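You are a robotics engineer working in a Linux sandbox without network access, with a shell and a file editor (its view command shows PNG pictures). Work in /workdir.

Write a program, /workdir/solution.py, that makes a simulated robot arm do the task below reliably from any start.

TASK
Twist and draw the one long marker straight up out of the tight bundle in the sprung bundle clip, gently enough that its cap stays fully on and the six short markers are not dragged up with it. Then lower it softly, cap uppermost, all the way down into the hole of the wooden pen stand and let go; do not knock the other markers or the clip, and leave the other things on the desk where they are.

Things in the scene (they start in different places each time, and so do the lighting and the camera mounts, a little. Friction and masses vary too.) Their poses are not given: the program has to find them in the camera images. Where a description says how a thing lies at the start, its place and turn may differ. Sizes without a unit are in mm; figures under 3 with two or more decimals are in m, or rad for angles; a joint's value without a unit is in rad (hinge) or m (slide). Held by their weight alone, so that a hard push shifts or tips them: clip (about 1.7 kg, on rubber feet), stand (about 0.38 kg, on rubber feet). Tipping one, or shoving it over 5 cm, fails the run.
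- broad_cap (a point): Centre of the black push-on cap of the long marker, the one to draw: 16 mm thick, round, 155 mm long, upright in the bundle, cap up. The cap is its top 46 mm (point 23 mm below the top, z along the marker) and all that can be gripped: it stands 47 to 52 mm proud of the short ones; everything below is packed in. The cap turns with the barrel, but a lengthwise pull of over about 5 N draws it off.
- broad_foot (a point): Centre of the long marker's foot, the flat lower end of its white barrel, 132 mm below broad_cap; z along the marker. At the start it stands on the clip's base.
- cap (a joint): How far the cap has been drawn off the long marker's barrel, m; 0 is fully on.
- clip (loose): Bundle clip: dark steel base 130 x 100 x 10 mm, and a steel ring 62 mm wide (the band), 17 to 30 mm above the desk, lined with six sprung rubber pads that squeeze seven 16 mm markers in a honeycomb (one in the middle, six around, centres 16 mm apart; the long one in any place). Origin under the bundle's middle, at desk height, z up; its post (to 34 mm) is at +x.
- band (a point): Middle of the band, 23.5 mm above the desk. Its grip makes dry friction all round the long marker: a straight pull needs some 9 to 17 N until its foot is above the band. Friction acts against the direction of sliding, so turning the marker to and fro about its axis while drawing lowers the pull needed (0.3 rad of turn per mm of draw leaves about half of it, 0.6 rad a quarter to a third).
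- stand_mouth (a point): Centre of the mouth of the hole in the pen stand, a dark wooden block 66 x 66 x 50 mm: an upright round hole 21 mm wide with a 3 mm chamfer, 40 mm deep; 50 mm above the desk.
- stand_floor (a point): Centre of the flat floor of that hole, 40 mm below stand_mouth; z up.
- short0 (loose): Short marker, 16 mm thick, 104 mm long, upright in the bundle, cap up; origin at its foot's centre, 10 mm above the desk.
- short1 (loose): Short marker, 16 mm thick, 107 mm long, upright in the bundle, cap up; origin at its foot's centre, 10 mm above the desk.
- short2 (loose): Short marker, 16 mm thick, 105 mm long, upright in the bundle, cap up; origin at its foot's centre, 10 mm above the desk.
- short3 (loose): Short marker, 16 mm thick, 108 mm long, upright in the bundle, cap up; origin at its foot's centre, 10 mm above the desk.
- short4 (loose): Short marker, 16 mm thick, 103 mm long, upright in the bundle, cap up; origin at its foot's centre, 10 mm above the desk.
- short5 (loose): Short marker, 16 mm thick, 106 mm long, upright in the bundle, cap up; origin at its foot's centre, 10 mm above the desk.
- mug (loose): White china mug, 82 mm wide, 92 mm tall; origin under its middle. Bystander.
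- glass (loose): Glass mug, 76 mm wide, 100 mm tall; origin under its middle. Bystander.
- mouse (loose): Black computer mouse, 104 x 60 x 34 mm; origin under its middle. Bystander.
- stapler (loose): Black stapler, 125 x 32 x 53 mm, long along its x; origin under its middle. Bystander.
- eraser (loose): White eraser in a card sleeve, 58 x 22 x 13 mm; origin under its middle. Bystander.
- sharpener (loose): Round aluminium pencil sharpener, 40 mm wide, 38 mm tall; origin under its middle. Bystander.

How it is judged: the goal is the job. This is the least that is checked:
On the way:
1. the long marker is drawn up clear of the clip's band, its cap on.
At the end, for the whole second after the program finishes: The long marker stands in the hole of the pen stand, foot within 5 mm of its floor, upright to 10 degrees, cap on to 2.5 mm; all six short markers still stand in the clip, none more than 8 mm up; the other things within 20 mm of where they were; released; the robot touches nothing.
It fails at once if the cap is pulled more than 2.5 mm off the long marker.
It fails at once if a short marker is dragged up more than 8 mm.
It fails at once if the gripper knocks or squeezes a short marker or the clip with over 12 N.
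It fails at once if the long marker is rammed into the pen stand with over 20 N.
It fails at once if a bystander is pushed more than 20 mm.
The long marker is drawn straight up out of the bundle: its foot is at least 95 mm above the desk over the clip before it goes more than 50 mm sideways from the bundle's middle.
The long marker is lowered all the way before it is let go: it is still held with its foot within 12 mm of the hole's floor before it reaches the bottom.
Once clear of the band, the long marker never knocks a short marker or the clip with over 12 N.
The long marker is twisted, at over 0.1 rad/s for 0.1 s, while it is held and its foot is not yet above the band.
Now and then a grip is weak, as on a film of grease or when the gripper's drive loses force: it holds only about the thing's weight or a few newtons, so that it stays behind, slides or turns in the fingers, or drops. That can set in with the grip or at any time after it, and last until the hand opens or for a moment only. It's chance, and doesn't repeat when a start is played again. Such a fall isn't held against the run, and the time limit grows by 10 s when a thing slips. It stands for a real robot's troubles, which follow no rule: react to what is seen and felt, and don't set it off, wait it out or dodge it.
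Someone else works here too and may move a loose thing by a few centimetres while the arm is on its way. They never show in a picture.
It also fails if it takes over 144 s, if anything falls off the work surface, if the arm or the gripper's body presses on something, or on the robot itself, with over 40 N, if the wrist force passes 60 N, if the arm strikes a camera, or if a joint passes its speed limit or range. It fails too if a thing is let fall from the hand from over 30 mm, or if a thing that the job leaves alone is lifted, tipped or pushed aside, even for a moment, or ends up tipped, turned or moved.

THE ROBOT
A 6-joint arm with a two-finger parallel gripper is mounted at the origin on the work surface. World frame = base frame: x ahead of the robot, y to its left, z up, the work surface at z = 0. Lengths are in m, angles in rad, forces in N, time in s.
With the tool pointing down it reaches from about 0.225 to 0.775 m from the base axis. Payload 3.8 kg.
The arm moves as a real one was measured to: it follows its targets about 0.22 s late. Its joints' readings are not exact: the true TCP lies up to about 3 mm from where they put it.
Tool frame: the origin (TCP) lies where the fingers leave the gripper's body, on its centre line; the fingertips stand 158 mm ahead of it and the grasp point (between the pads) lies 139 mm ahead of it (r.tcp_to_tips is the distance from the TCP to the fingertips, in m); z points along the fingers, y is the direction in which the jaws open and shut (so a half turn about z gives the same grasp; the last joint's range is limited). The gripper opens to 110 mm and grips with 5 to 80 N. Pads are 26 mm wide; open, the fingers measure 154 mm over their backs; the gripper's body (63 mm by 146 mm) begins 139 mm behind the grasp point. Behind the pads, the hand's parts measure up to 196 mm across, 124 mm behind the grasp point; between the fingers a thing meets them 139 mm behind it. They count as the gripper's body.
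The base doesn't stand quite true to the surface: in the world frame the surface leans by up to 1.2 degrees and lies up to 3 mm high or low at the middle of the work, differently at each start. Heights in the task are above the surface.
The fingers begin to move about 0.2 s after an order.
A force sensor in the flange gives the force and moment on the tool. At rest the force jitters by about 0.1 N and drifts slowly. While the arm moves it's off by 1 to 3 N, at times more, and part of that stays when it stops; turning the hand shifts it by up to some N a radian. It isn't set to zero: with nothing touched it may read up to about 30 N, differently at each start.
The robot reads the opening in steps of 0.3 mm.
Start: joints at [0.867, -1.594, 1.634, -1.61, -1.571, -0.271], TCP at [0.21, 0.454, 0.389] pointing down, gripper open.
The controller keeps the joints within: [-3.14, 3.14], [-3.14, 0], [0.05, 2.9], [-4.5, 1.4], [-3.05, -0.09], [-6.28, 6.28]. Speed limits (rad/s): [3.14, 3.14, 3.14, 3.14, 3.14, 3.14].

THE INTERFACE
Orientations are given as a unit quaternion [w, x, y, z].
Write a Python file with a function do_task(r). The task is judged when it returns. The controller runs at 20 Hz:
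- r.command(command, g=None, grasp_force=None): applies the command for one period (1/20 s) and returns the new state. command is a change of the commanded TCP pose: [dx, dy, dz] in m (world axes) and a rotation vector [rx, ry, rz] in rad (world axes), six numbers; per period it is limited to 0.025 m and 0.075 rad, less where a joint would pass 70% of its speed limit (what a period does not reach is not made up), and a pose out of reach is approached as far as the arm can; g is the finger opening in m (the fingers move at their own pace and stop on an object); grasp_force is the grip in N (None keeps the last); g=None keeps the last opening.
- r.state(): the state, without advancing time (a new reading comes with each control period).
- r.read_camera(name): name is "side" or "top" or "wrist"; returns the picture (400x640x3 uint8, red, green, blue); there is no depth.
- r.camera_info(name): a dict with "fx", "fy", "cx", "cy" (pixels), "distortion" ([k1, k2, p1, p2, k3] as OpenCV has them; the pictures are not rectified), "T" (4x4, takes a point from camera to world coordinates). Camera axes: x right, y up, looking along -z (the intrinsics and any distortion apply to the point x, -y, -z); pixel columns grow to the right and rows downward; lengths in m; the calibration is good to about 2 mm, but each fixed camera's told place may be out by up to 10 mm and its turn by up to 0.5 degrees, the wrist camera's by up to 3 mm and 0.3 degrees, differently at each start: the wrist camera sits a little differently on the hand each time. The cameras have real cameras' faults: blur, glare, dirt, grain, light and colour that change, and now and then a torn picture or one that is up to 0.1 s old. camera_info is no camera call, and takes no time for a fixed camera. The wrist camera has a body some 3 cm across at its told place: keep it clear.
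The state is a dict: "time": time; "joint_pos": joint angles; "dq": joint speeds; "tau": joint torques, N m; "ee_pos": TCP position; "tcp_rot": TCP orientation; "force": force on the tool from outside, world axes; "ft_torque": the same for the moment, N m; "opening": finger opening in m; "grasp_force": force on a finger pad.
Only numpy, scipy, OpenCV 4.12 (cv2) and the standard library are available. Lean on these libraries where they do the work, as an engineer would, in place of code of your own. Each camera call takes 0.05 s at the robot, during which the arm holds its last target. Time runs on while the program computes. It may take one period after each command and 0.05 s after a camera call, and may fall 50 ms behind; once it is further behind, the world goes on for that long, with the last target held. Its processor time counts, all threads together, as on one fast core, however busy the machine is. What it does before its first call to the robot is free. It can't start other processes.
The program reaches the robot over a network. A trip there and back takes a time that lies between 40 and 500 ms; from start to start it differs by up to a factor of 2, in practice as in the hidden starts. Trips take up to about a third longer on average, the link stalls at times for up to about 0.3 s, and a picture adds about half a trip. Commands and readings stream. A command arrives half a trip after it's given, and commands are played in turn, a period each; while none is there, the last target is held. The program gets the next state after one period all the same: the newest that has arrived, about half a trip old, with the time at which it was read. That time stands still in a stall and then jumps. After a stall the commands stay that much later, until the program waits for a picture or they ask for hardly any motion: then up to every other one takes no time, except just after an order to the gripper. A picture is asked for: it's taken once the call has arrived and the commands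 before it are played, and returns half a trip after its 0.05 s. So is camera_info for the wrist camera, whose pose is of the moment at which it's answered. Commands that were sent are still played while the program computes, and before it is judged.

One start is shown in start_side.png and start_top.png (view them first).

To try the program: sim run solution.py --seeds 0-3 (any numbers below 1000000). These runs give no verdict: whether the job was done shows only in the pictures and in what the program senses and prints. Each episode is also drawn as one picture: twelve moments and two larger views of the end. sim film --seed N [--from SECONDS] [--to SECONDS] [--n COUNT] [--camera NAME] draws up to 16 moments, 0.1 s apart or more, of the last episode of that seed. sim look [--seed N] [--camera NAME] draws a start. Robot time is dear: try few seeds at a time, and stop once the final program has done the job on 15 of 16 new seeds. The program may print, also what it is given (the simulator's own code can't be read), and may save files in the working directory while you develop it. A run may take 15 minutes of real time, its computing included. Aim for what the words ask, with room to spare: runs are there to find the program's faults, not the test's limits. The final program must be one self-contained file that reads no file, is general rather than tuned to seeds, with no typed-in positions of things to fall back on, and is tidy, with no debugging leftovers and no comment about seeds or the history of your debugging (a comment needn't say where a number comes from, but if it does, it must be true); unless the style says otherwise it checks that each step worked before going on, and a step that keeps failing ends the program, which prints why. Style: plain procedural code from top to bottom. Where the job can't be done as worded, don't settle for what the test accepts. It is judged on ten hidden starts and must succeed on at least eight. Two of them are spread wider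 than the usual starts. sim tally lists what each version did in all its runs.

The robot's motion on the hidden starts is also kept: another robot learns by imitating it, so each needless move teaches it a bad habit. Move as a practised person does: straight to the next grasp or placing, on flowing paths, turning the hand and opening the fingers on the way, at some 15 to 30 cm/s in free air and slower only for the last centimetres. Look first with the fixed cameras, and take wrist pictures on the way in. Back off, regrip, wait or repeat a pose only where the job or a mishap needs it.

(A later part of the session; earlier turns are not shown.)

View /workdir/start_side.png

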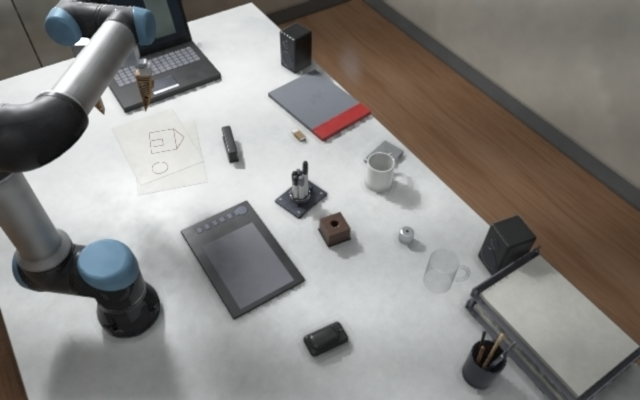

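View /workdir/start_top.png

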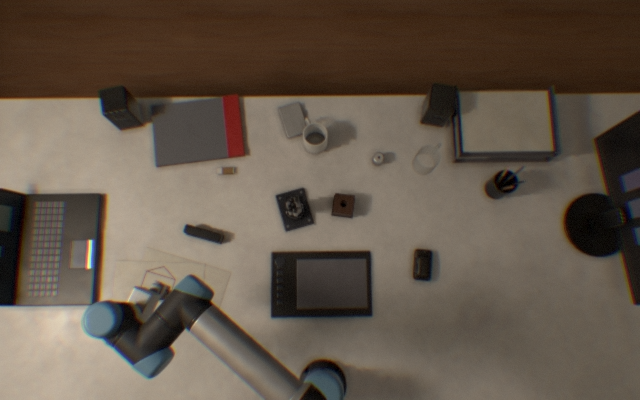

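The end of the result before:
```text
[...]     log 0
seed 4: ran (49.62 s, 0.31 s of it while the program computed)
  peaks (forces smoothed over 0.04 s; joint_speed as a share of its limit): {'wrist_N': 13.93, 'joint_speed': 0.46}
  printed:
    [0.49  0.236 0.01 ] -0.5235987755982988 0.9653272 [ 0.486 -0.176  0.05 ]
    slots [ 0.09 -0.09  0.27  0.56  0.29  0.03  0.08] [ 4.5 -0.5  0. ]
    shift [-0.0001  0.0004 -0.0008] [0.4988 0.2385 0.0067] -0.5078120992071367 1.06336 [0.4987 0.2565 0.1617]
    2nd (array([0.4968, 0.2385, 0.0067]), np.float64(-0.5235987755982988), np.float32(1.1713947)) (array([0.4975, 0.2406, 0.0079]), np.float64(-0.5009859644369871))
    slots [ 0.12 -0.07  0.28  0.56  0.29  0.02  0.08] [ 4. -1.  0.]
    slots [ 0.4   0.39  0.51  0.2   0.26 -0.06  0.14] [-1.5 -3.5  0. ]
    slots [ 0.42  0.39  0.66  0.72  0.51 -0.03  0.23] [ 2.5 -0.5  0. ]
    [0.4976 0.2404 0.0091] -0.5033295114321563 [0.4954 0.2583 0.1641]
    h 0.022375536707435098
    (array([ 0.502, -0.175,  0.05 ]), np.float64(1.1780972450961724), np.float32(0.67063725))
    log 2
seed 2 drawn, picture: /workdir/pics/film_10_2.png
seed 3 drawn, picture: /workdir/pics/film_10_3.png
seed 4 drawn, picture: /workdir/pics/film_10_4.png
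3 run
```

View /workdir/p1.png

View /workdir/i1.png

View /workdir/p2.png

View /workdir/pics/film_10_3.png

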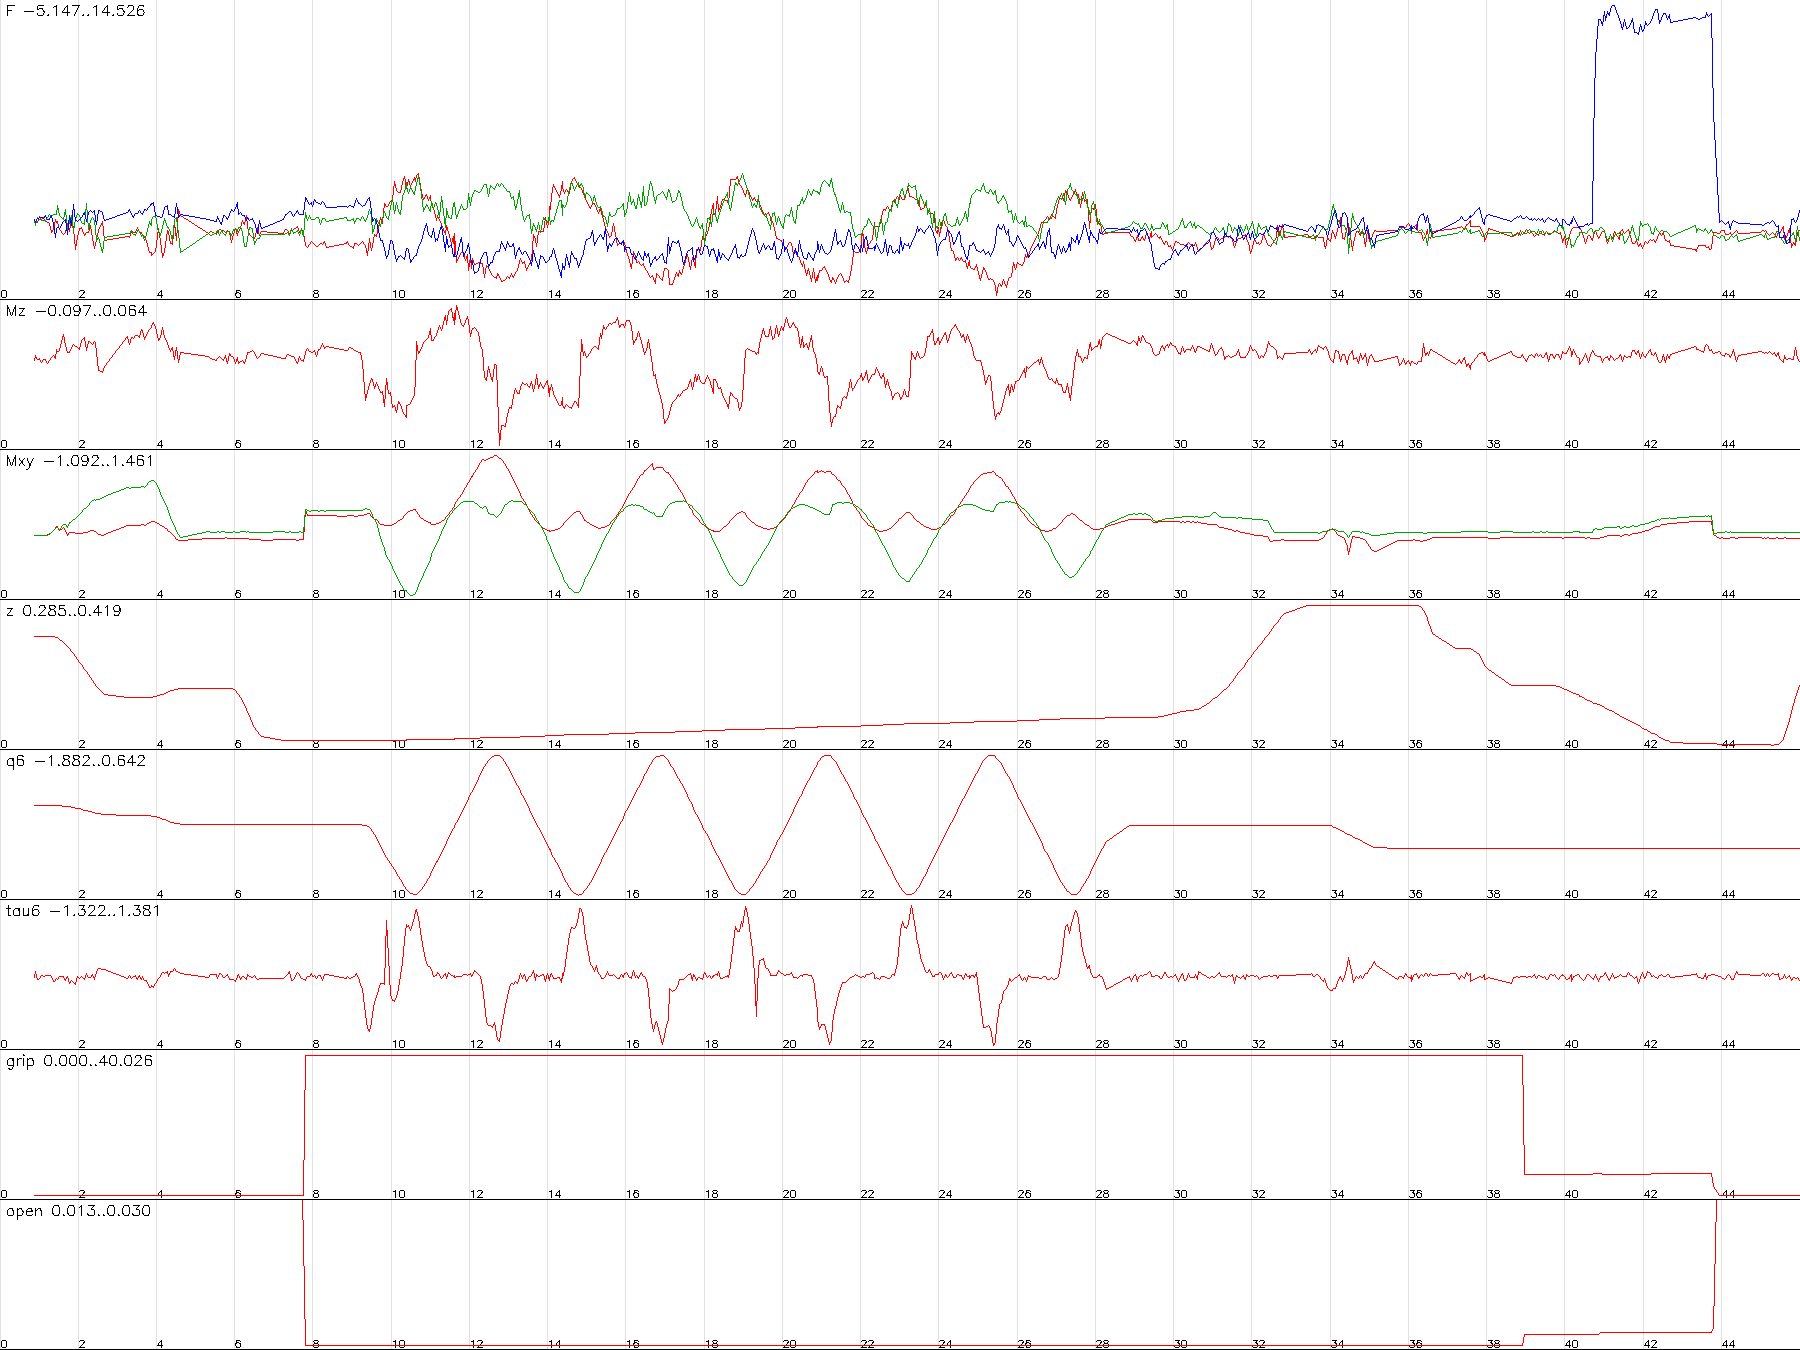

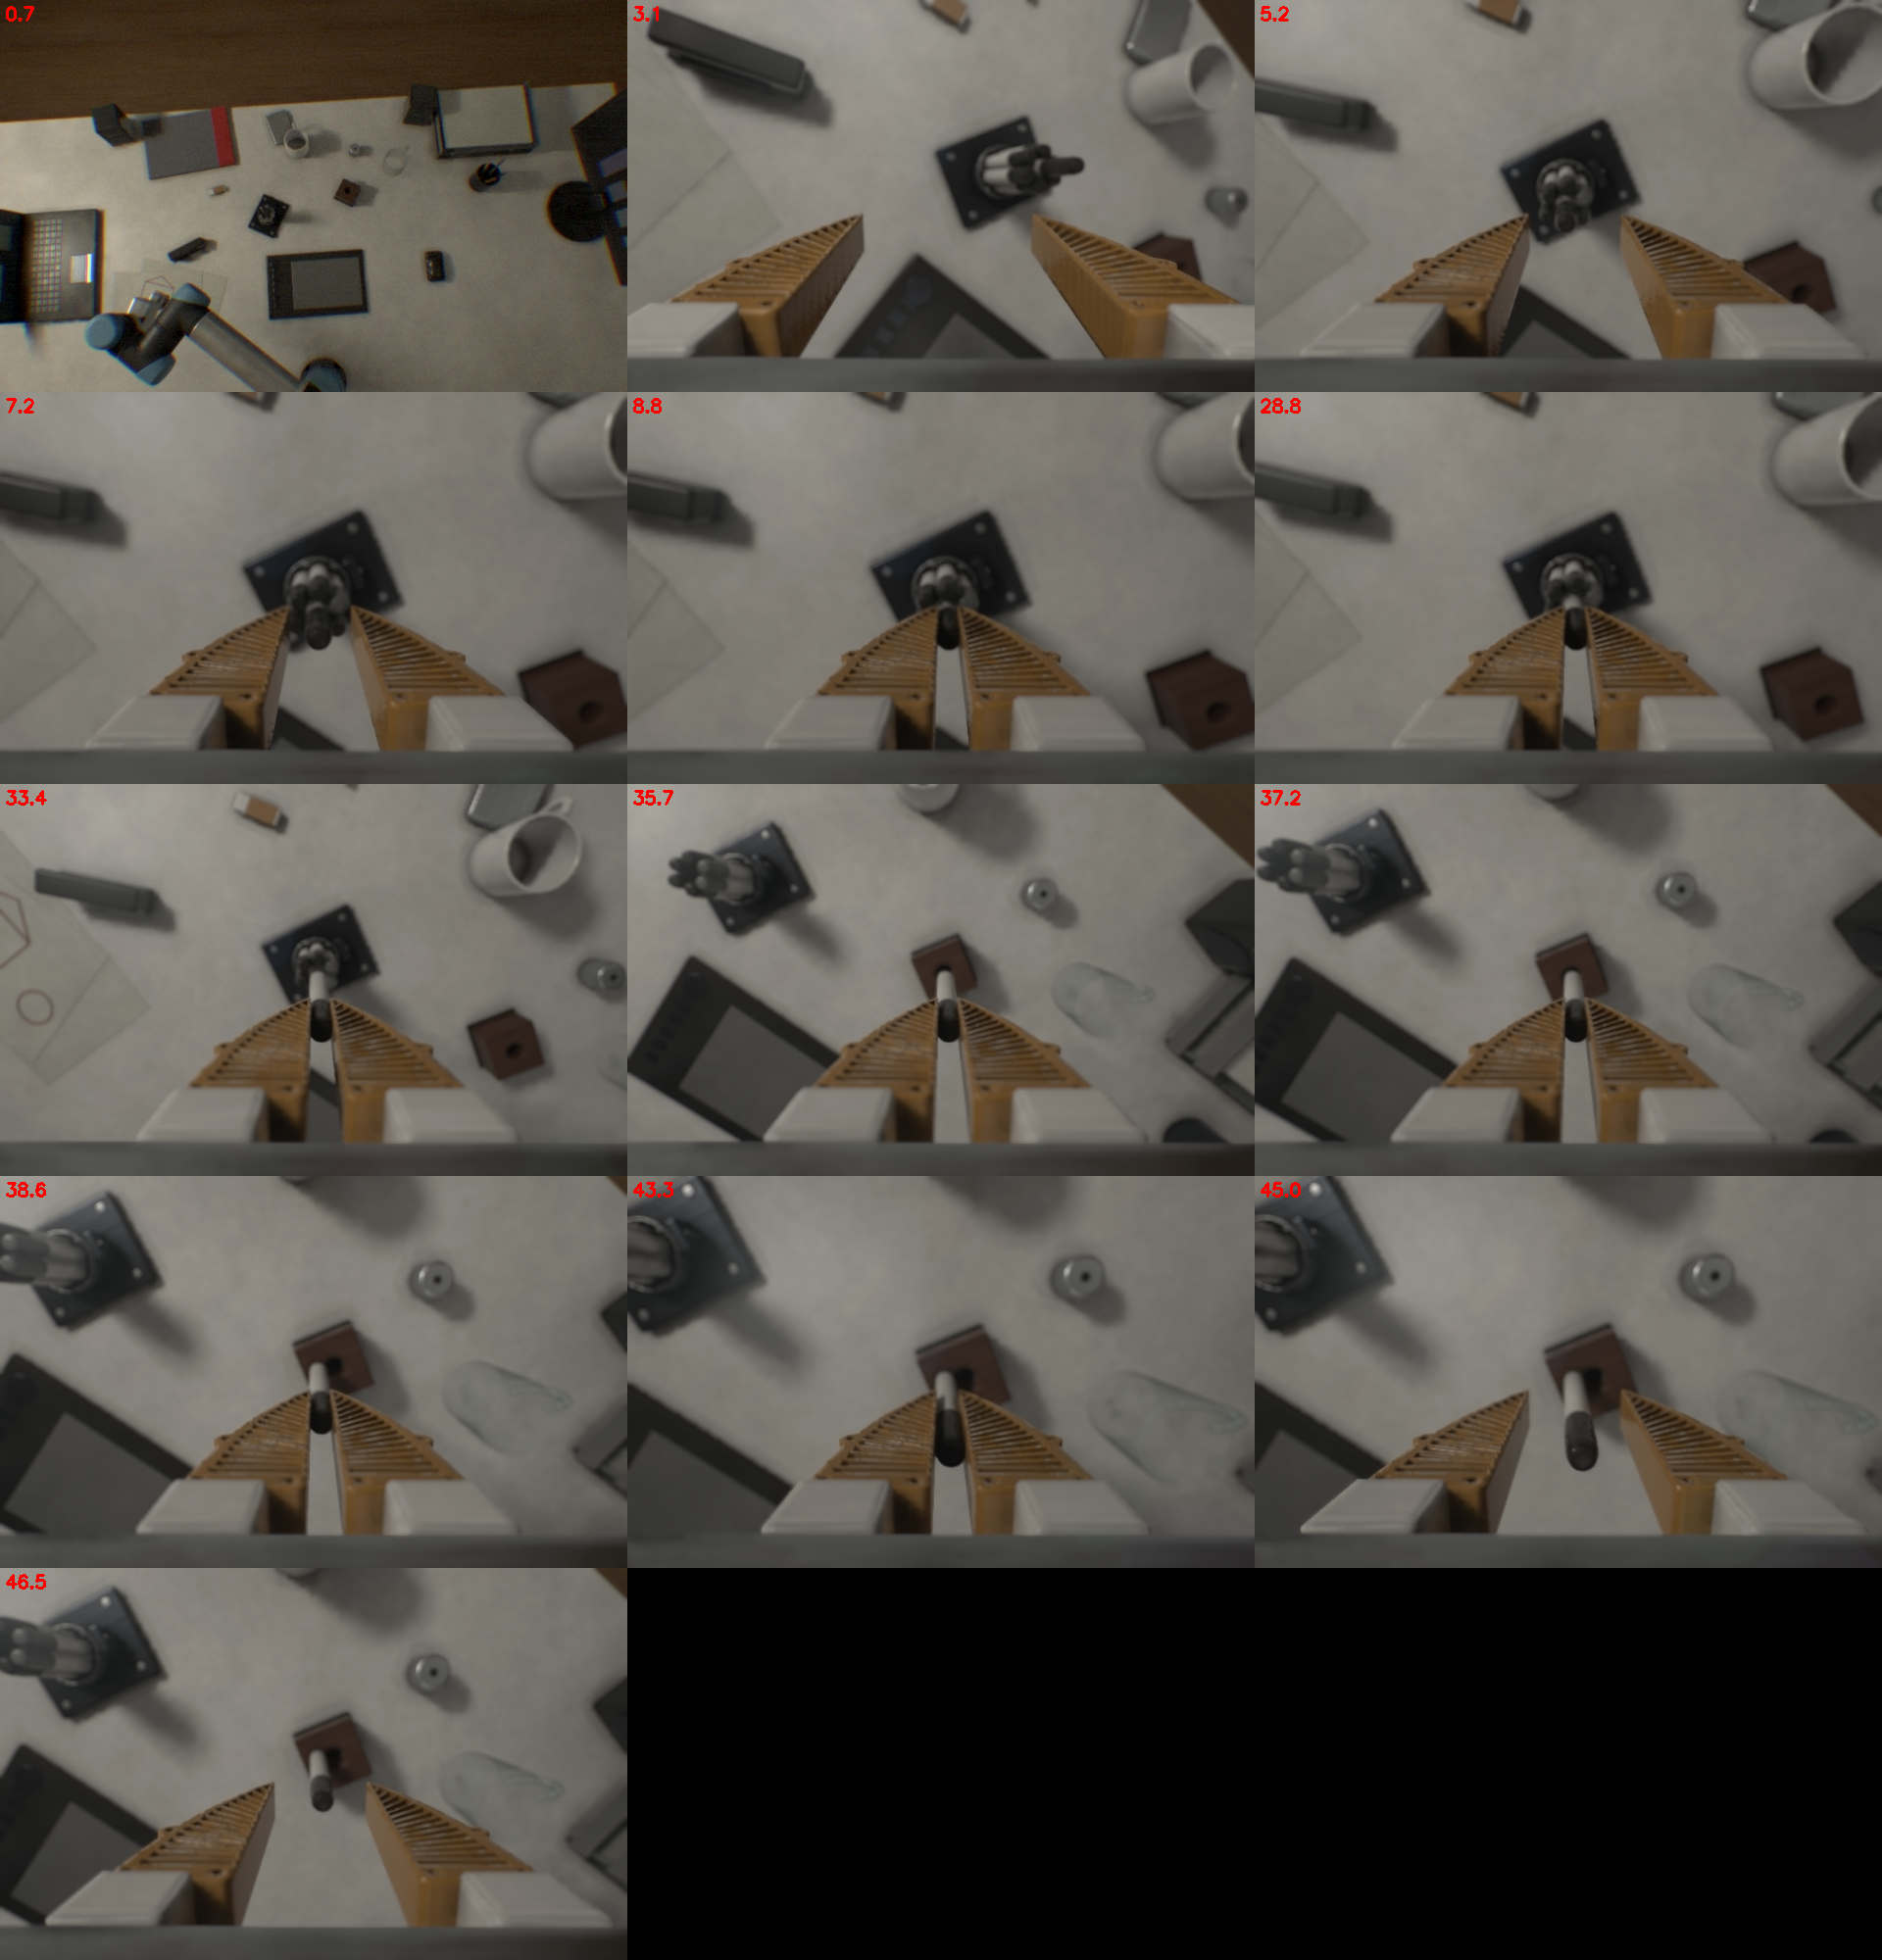

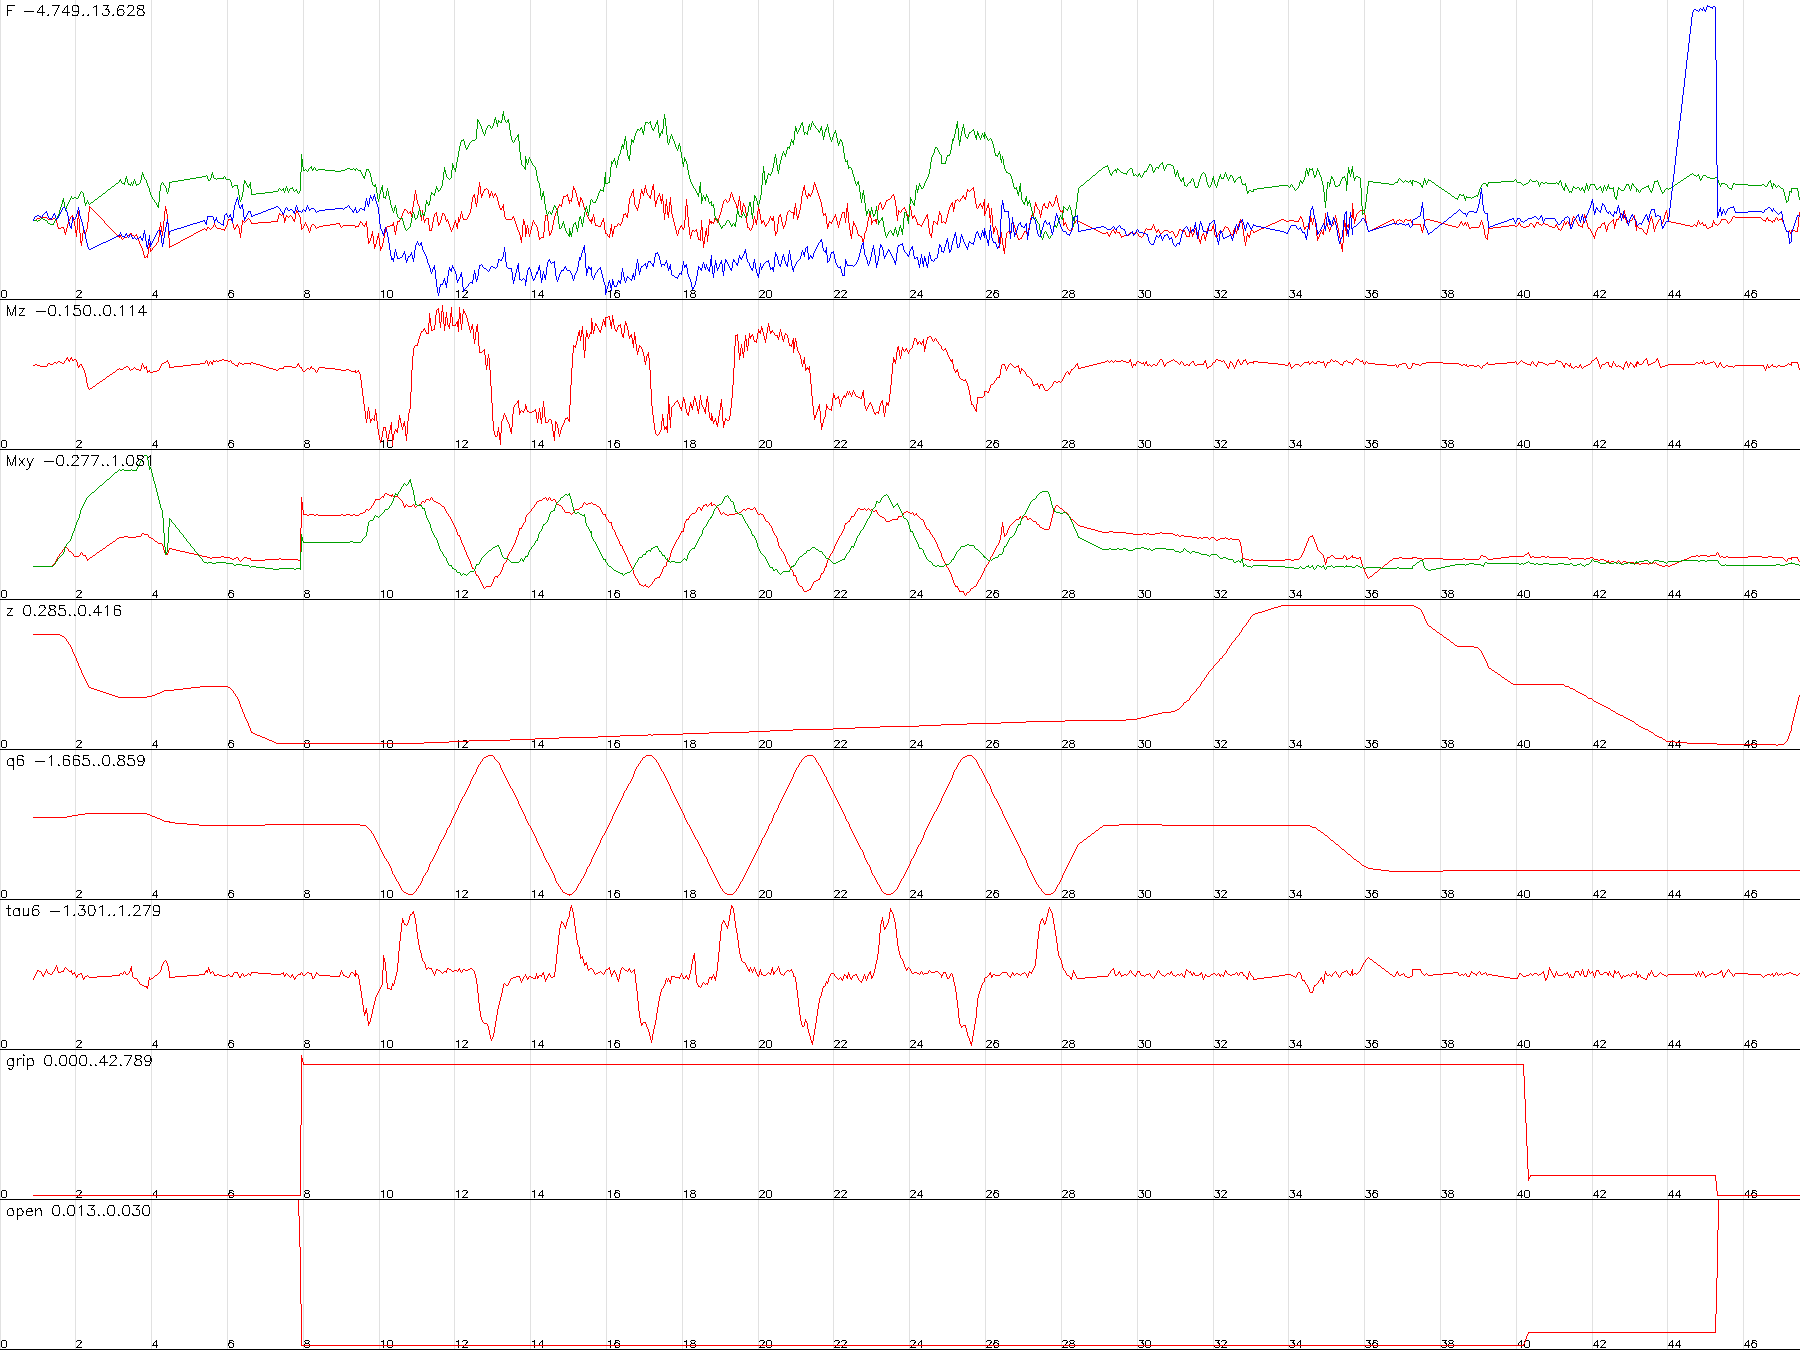

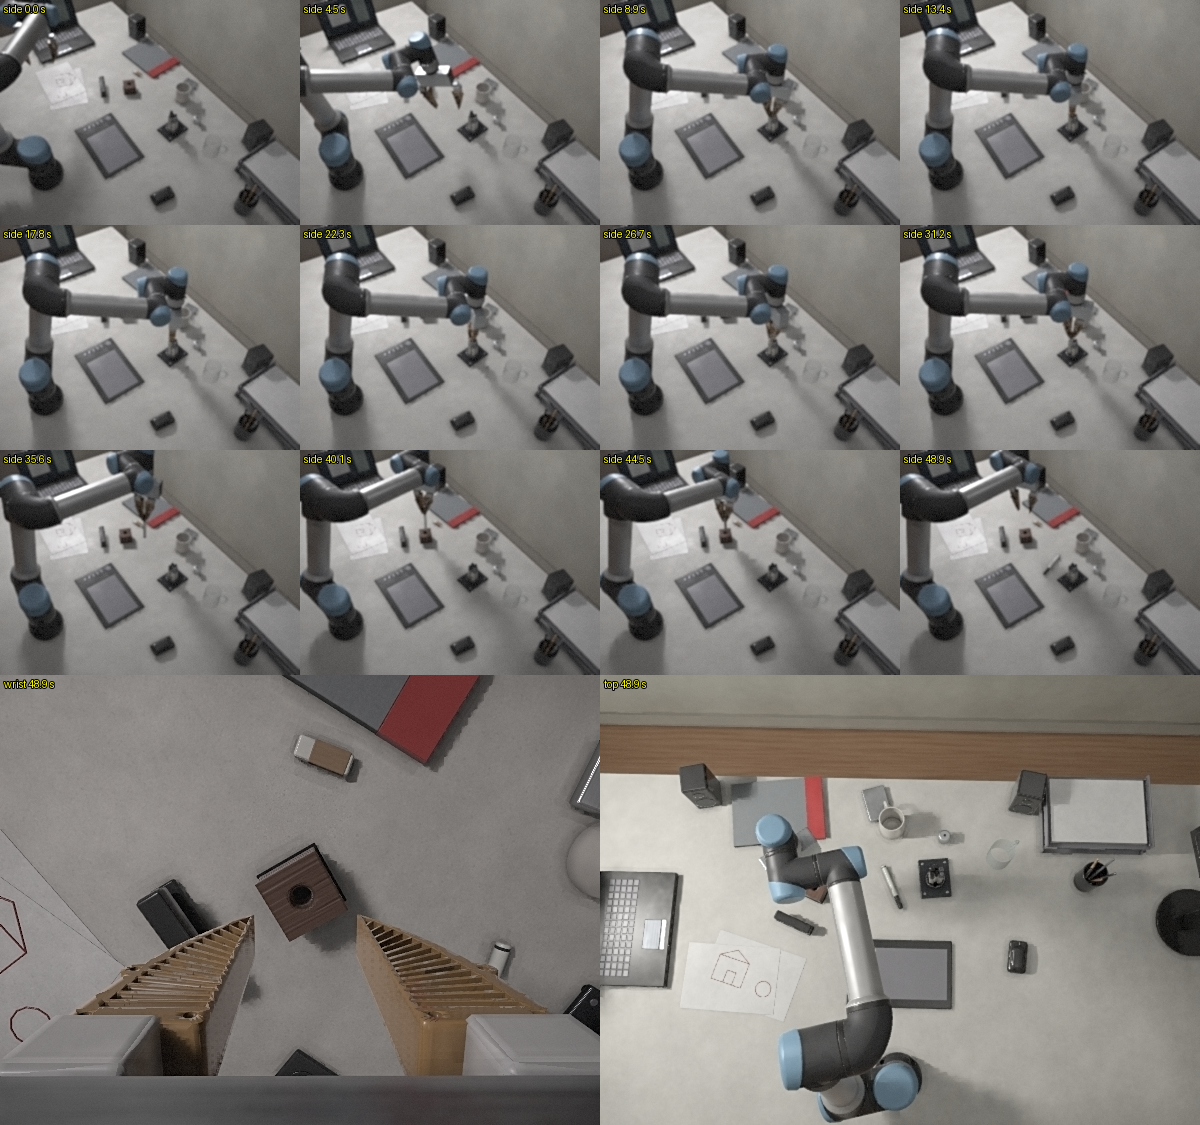

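View /workdir/i0.png

View /workdir/p0.png

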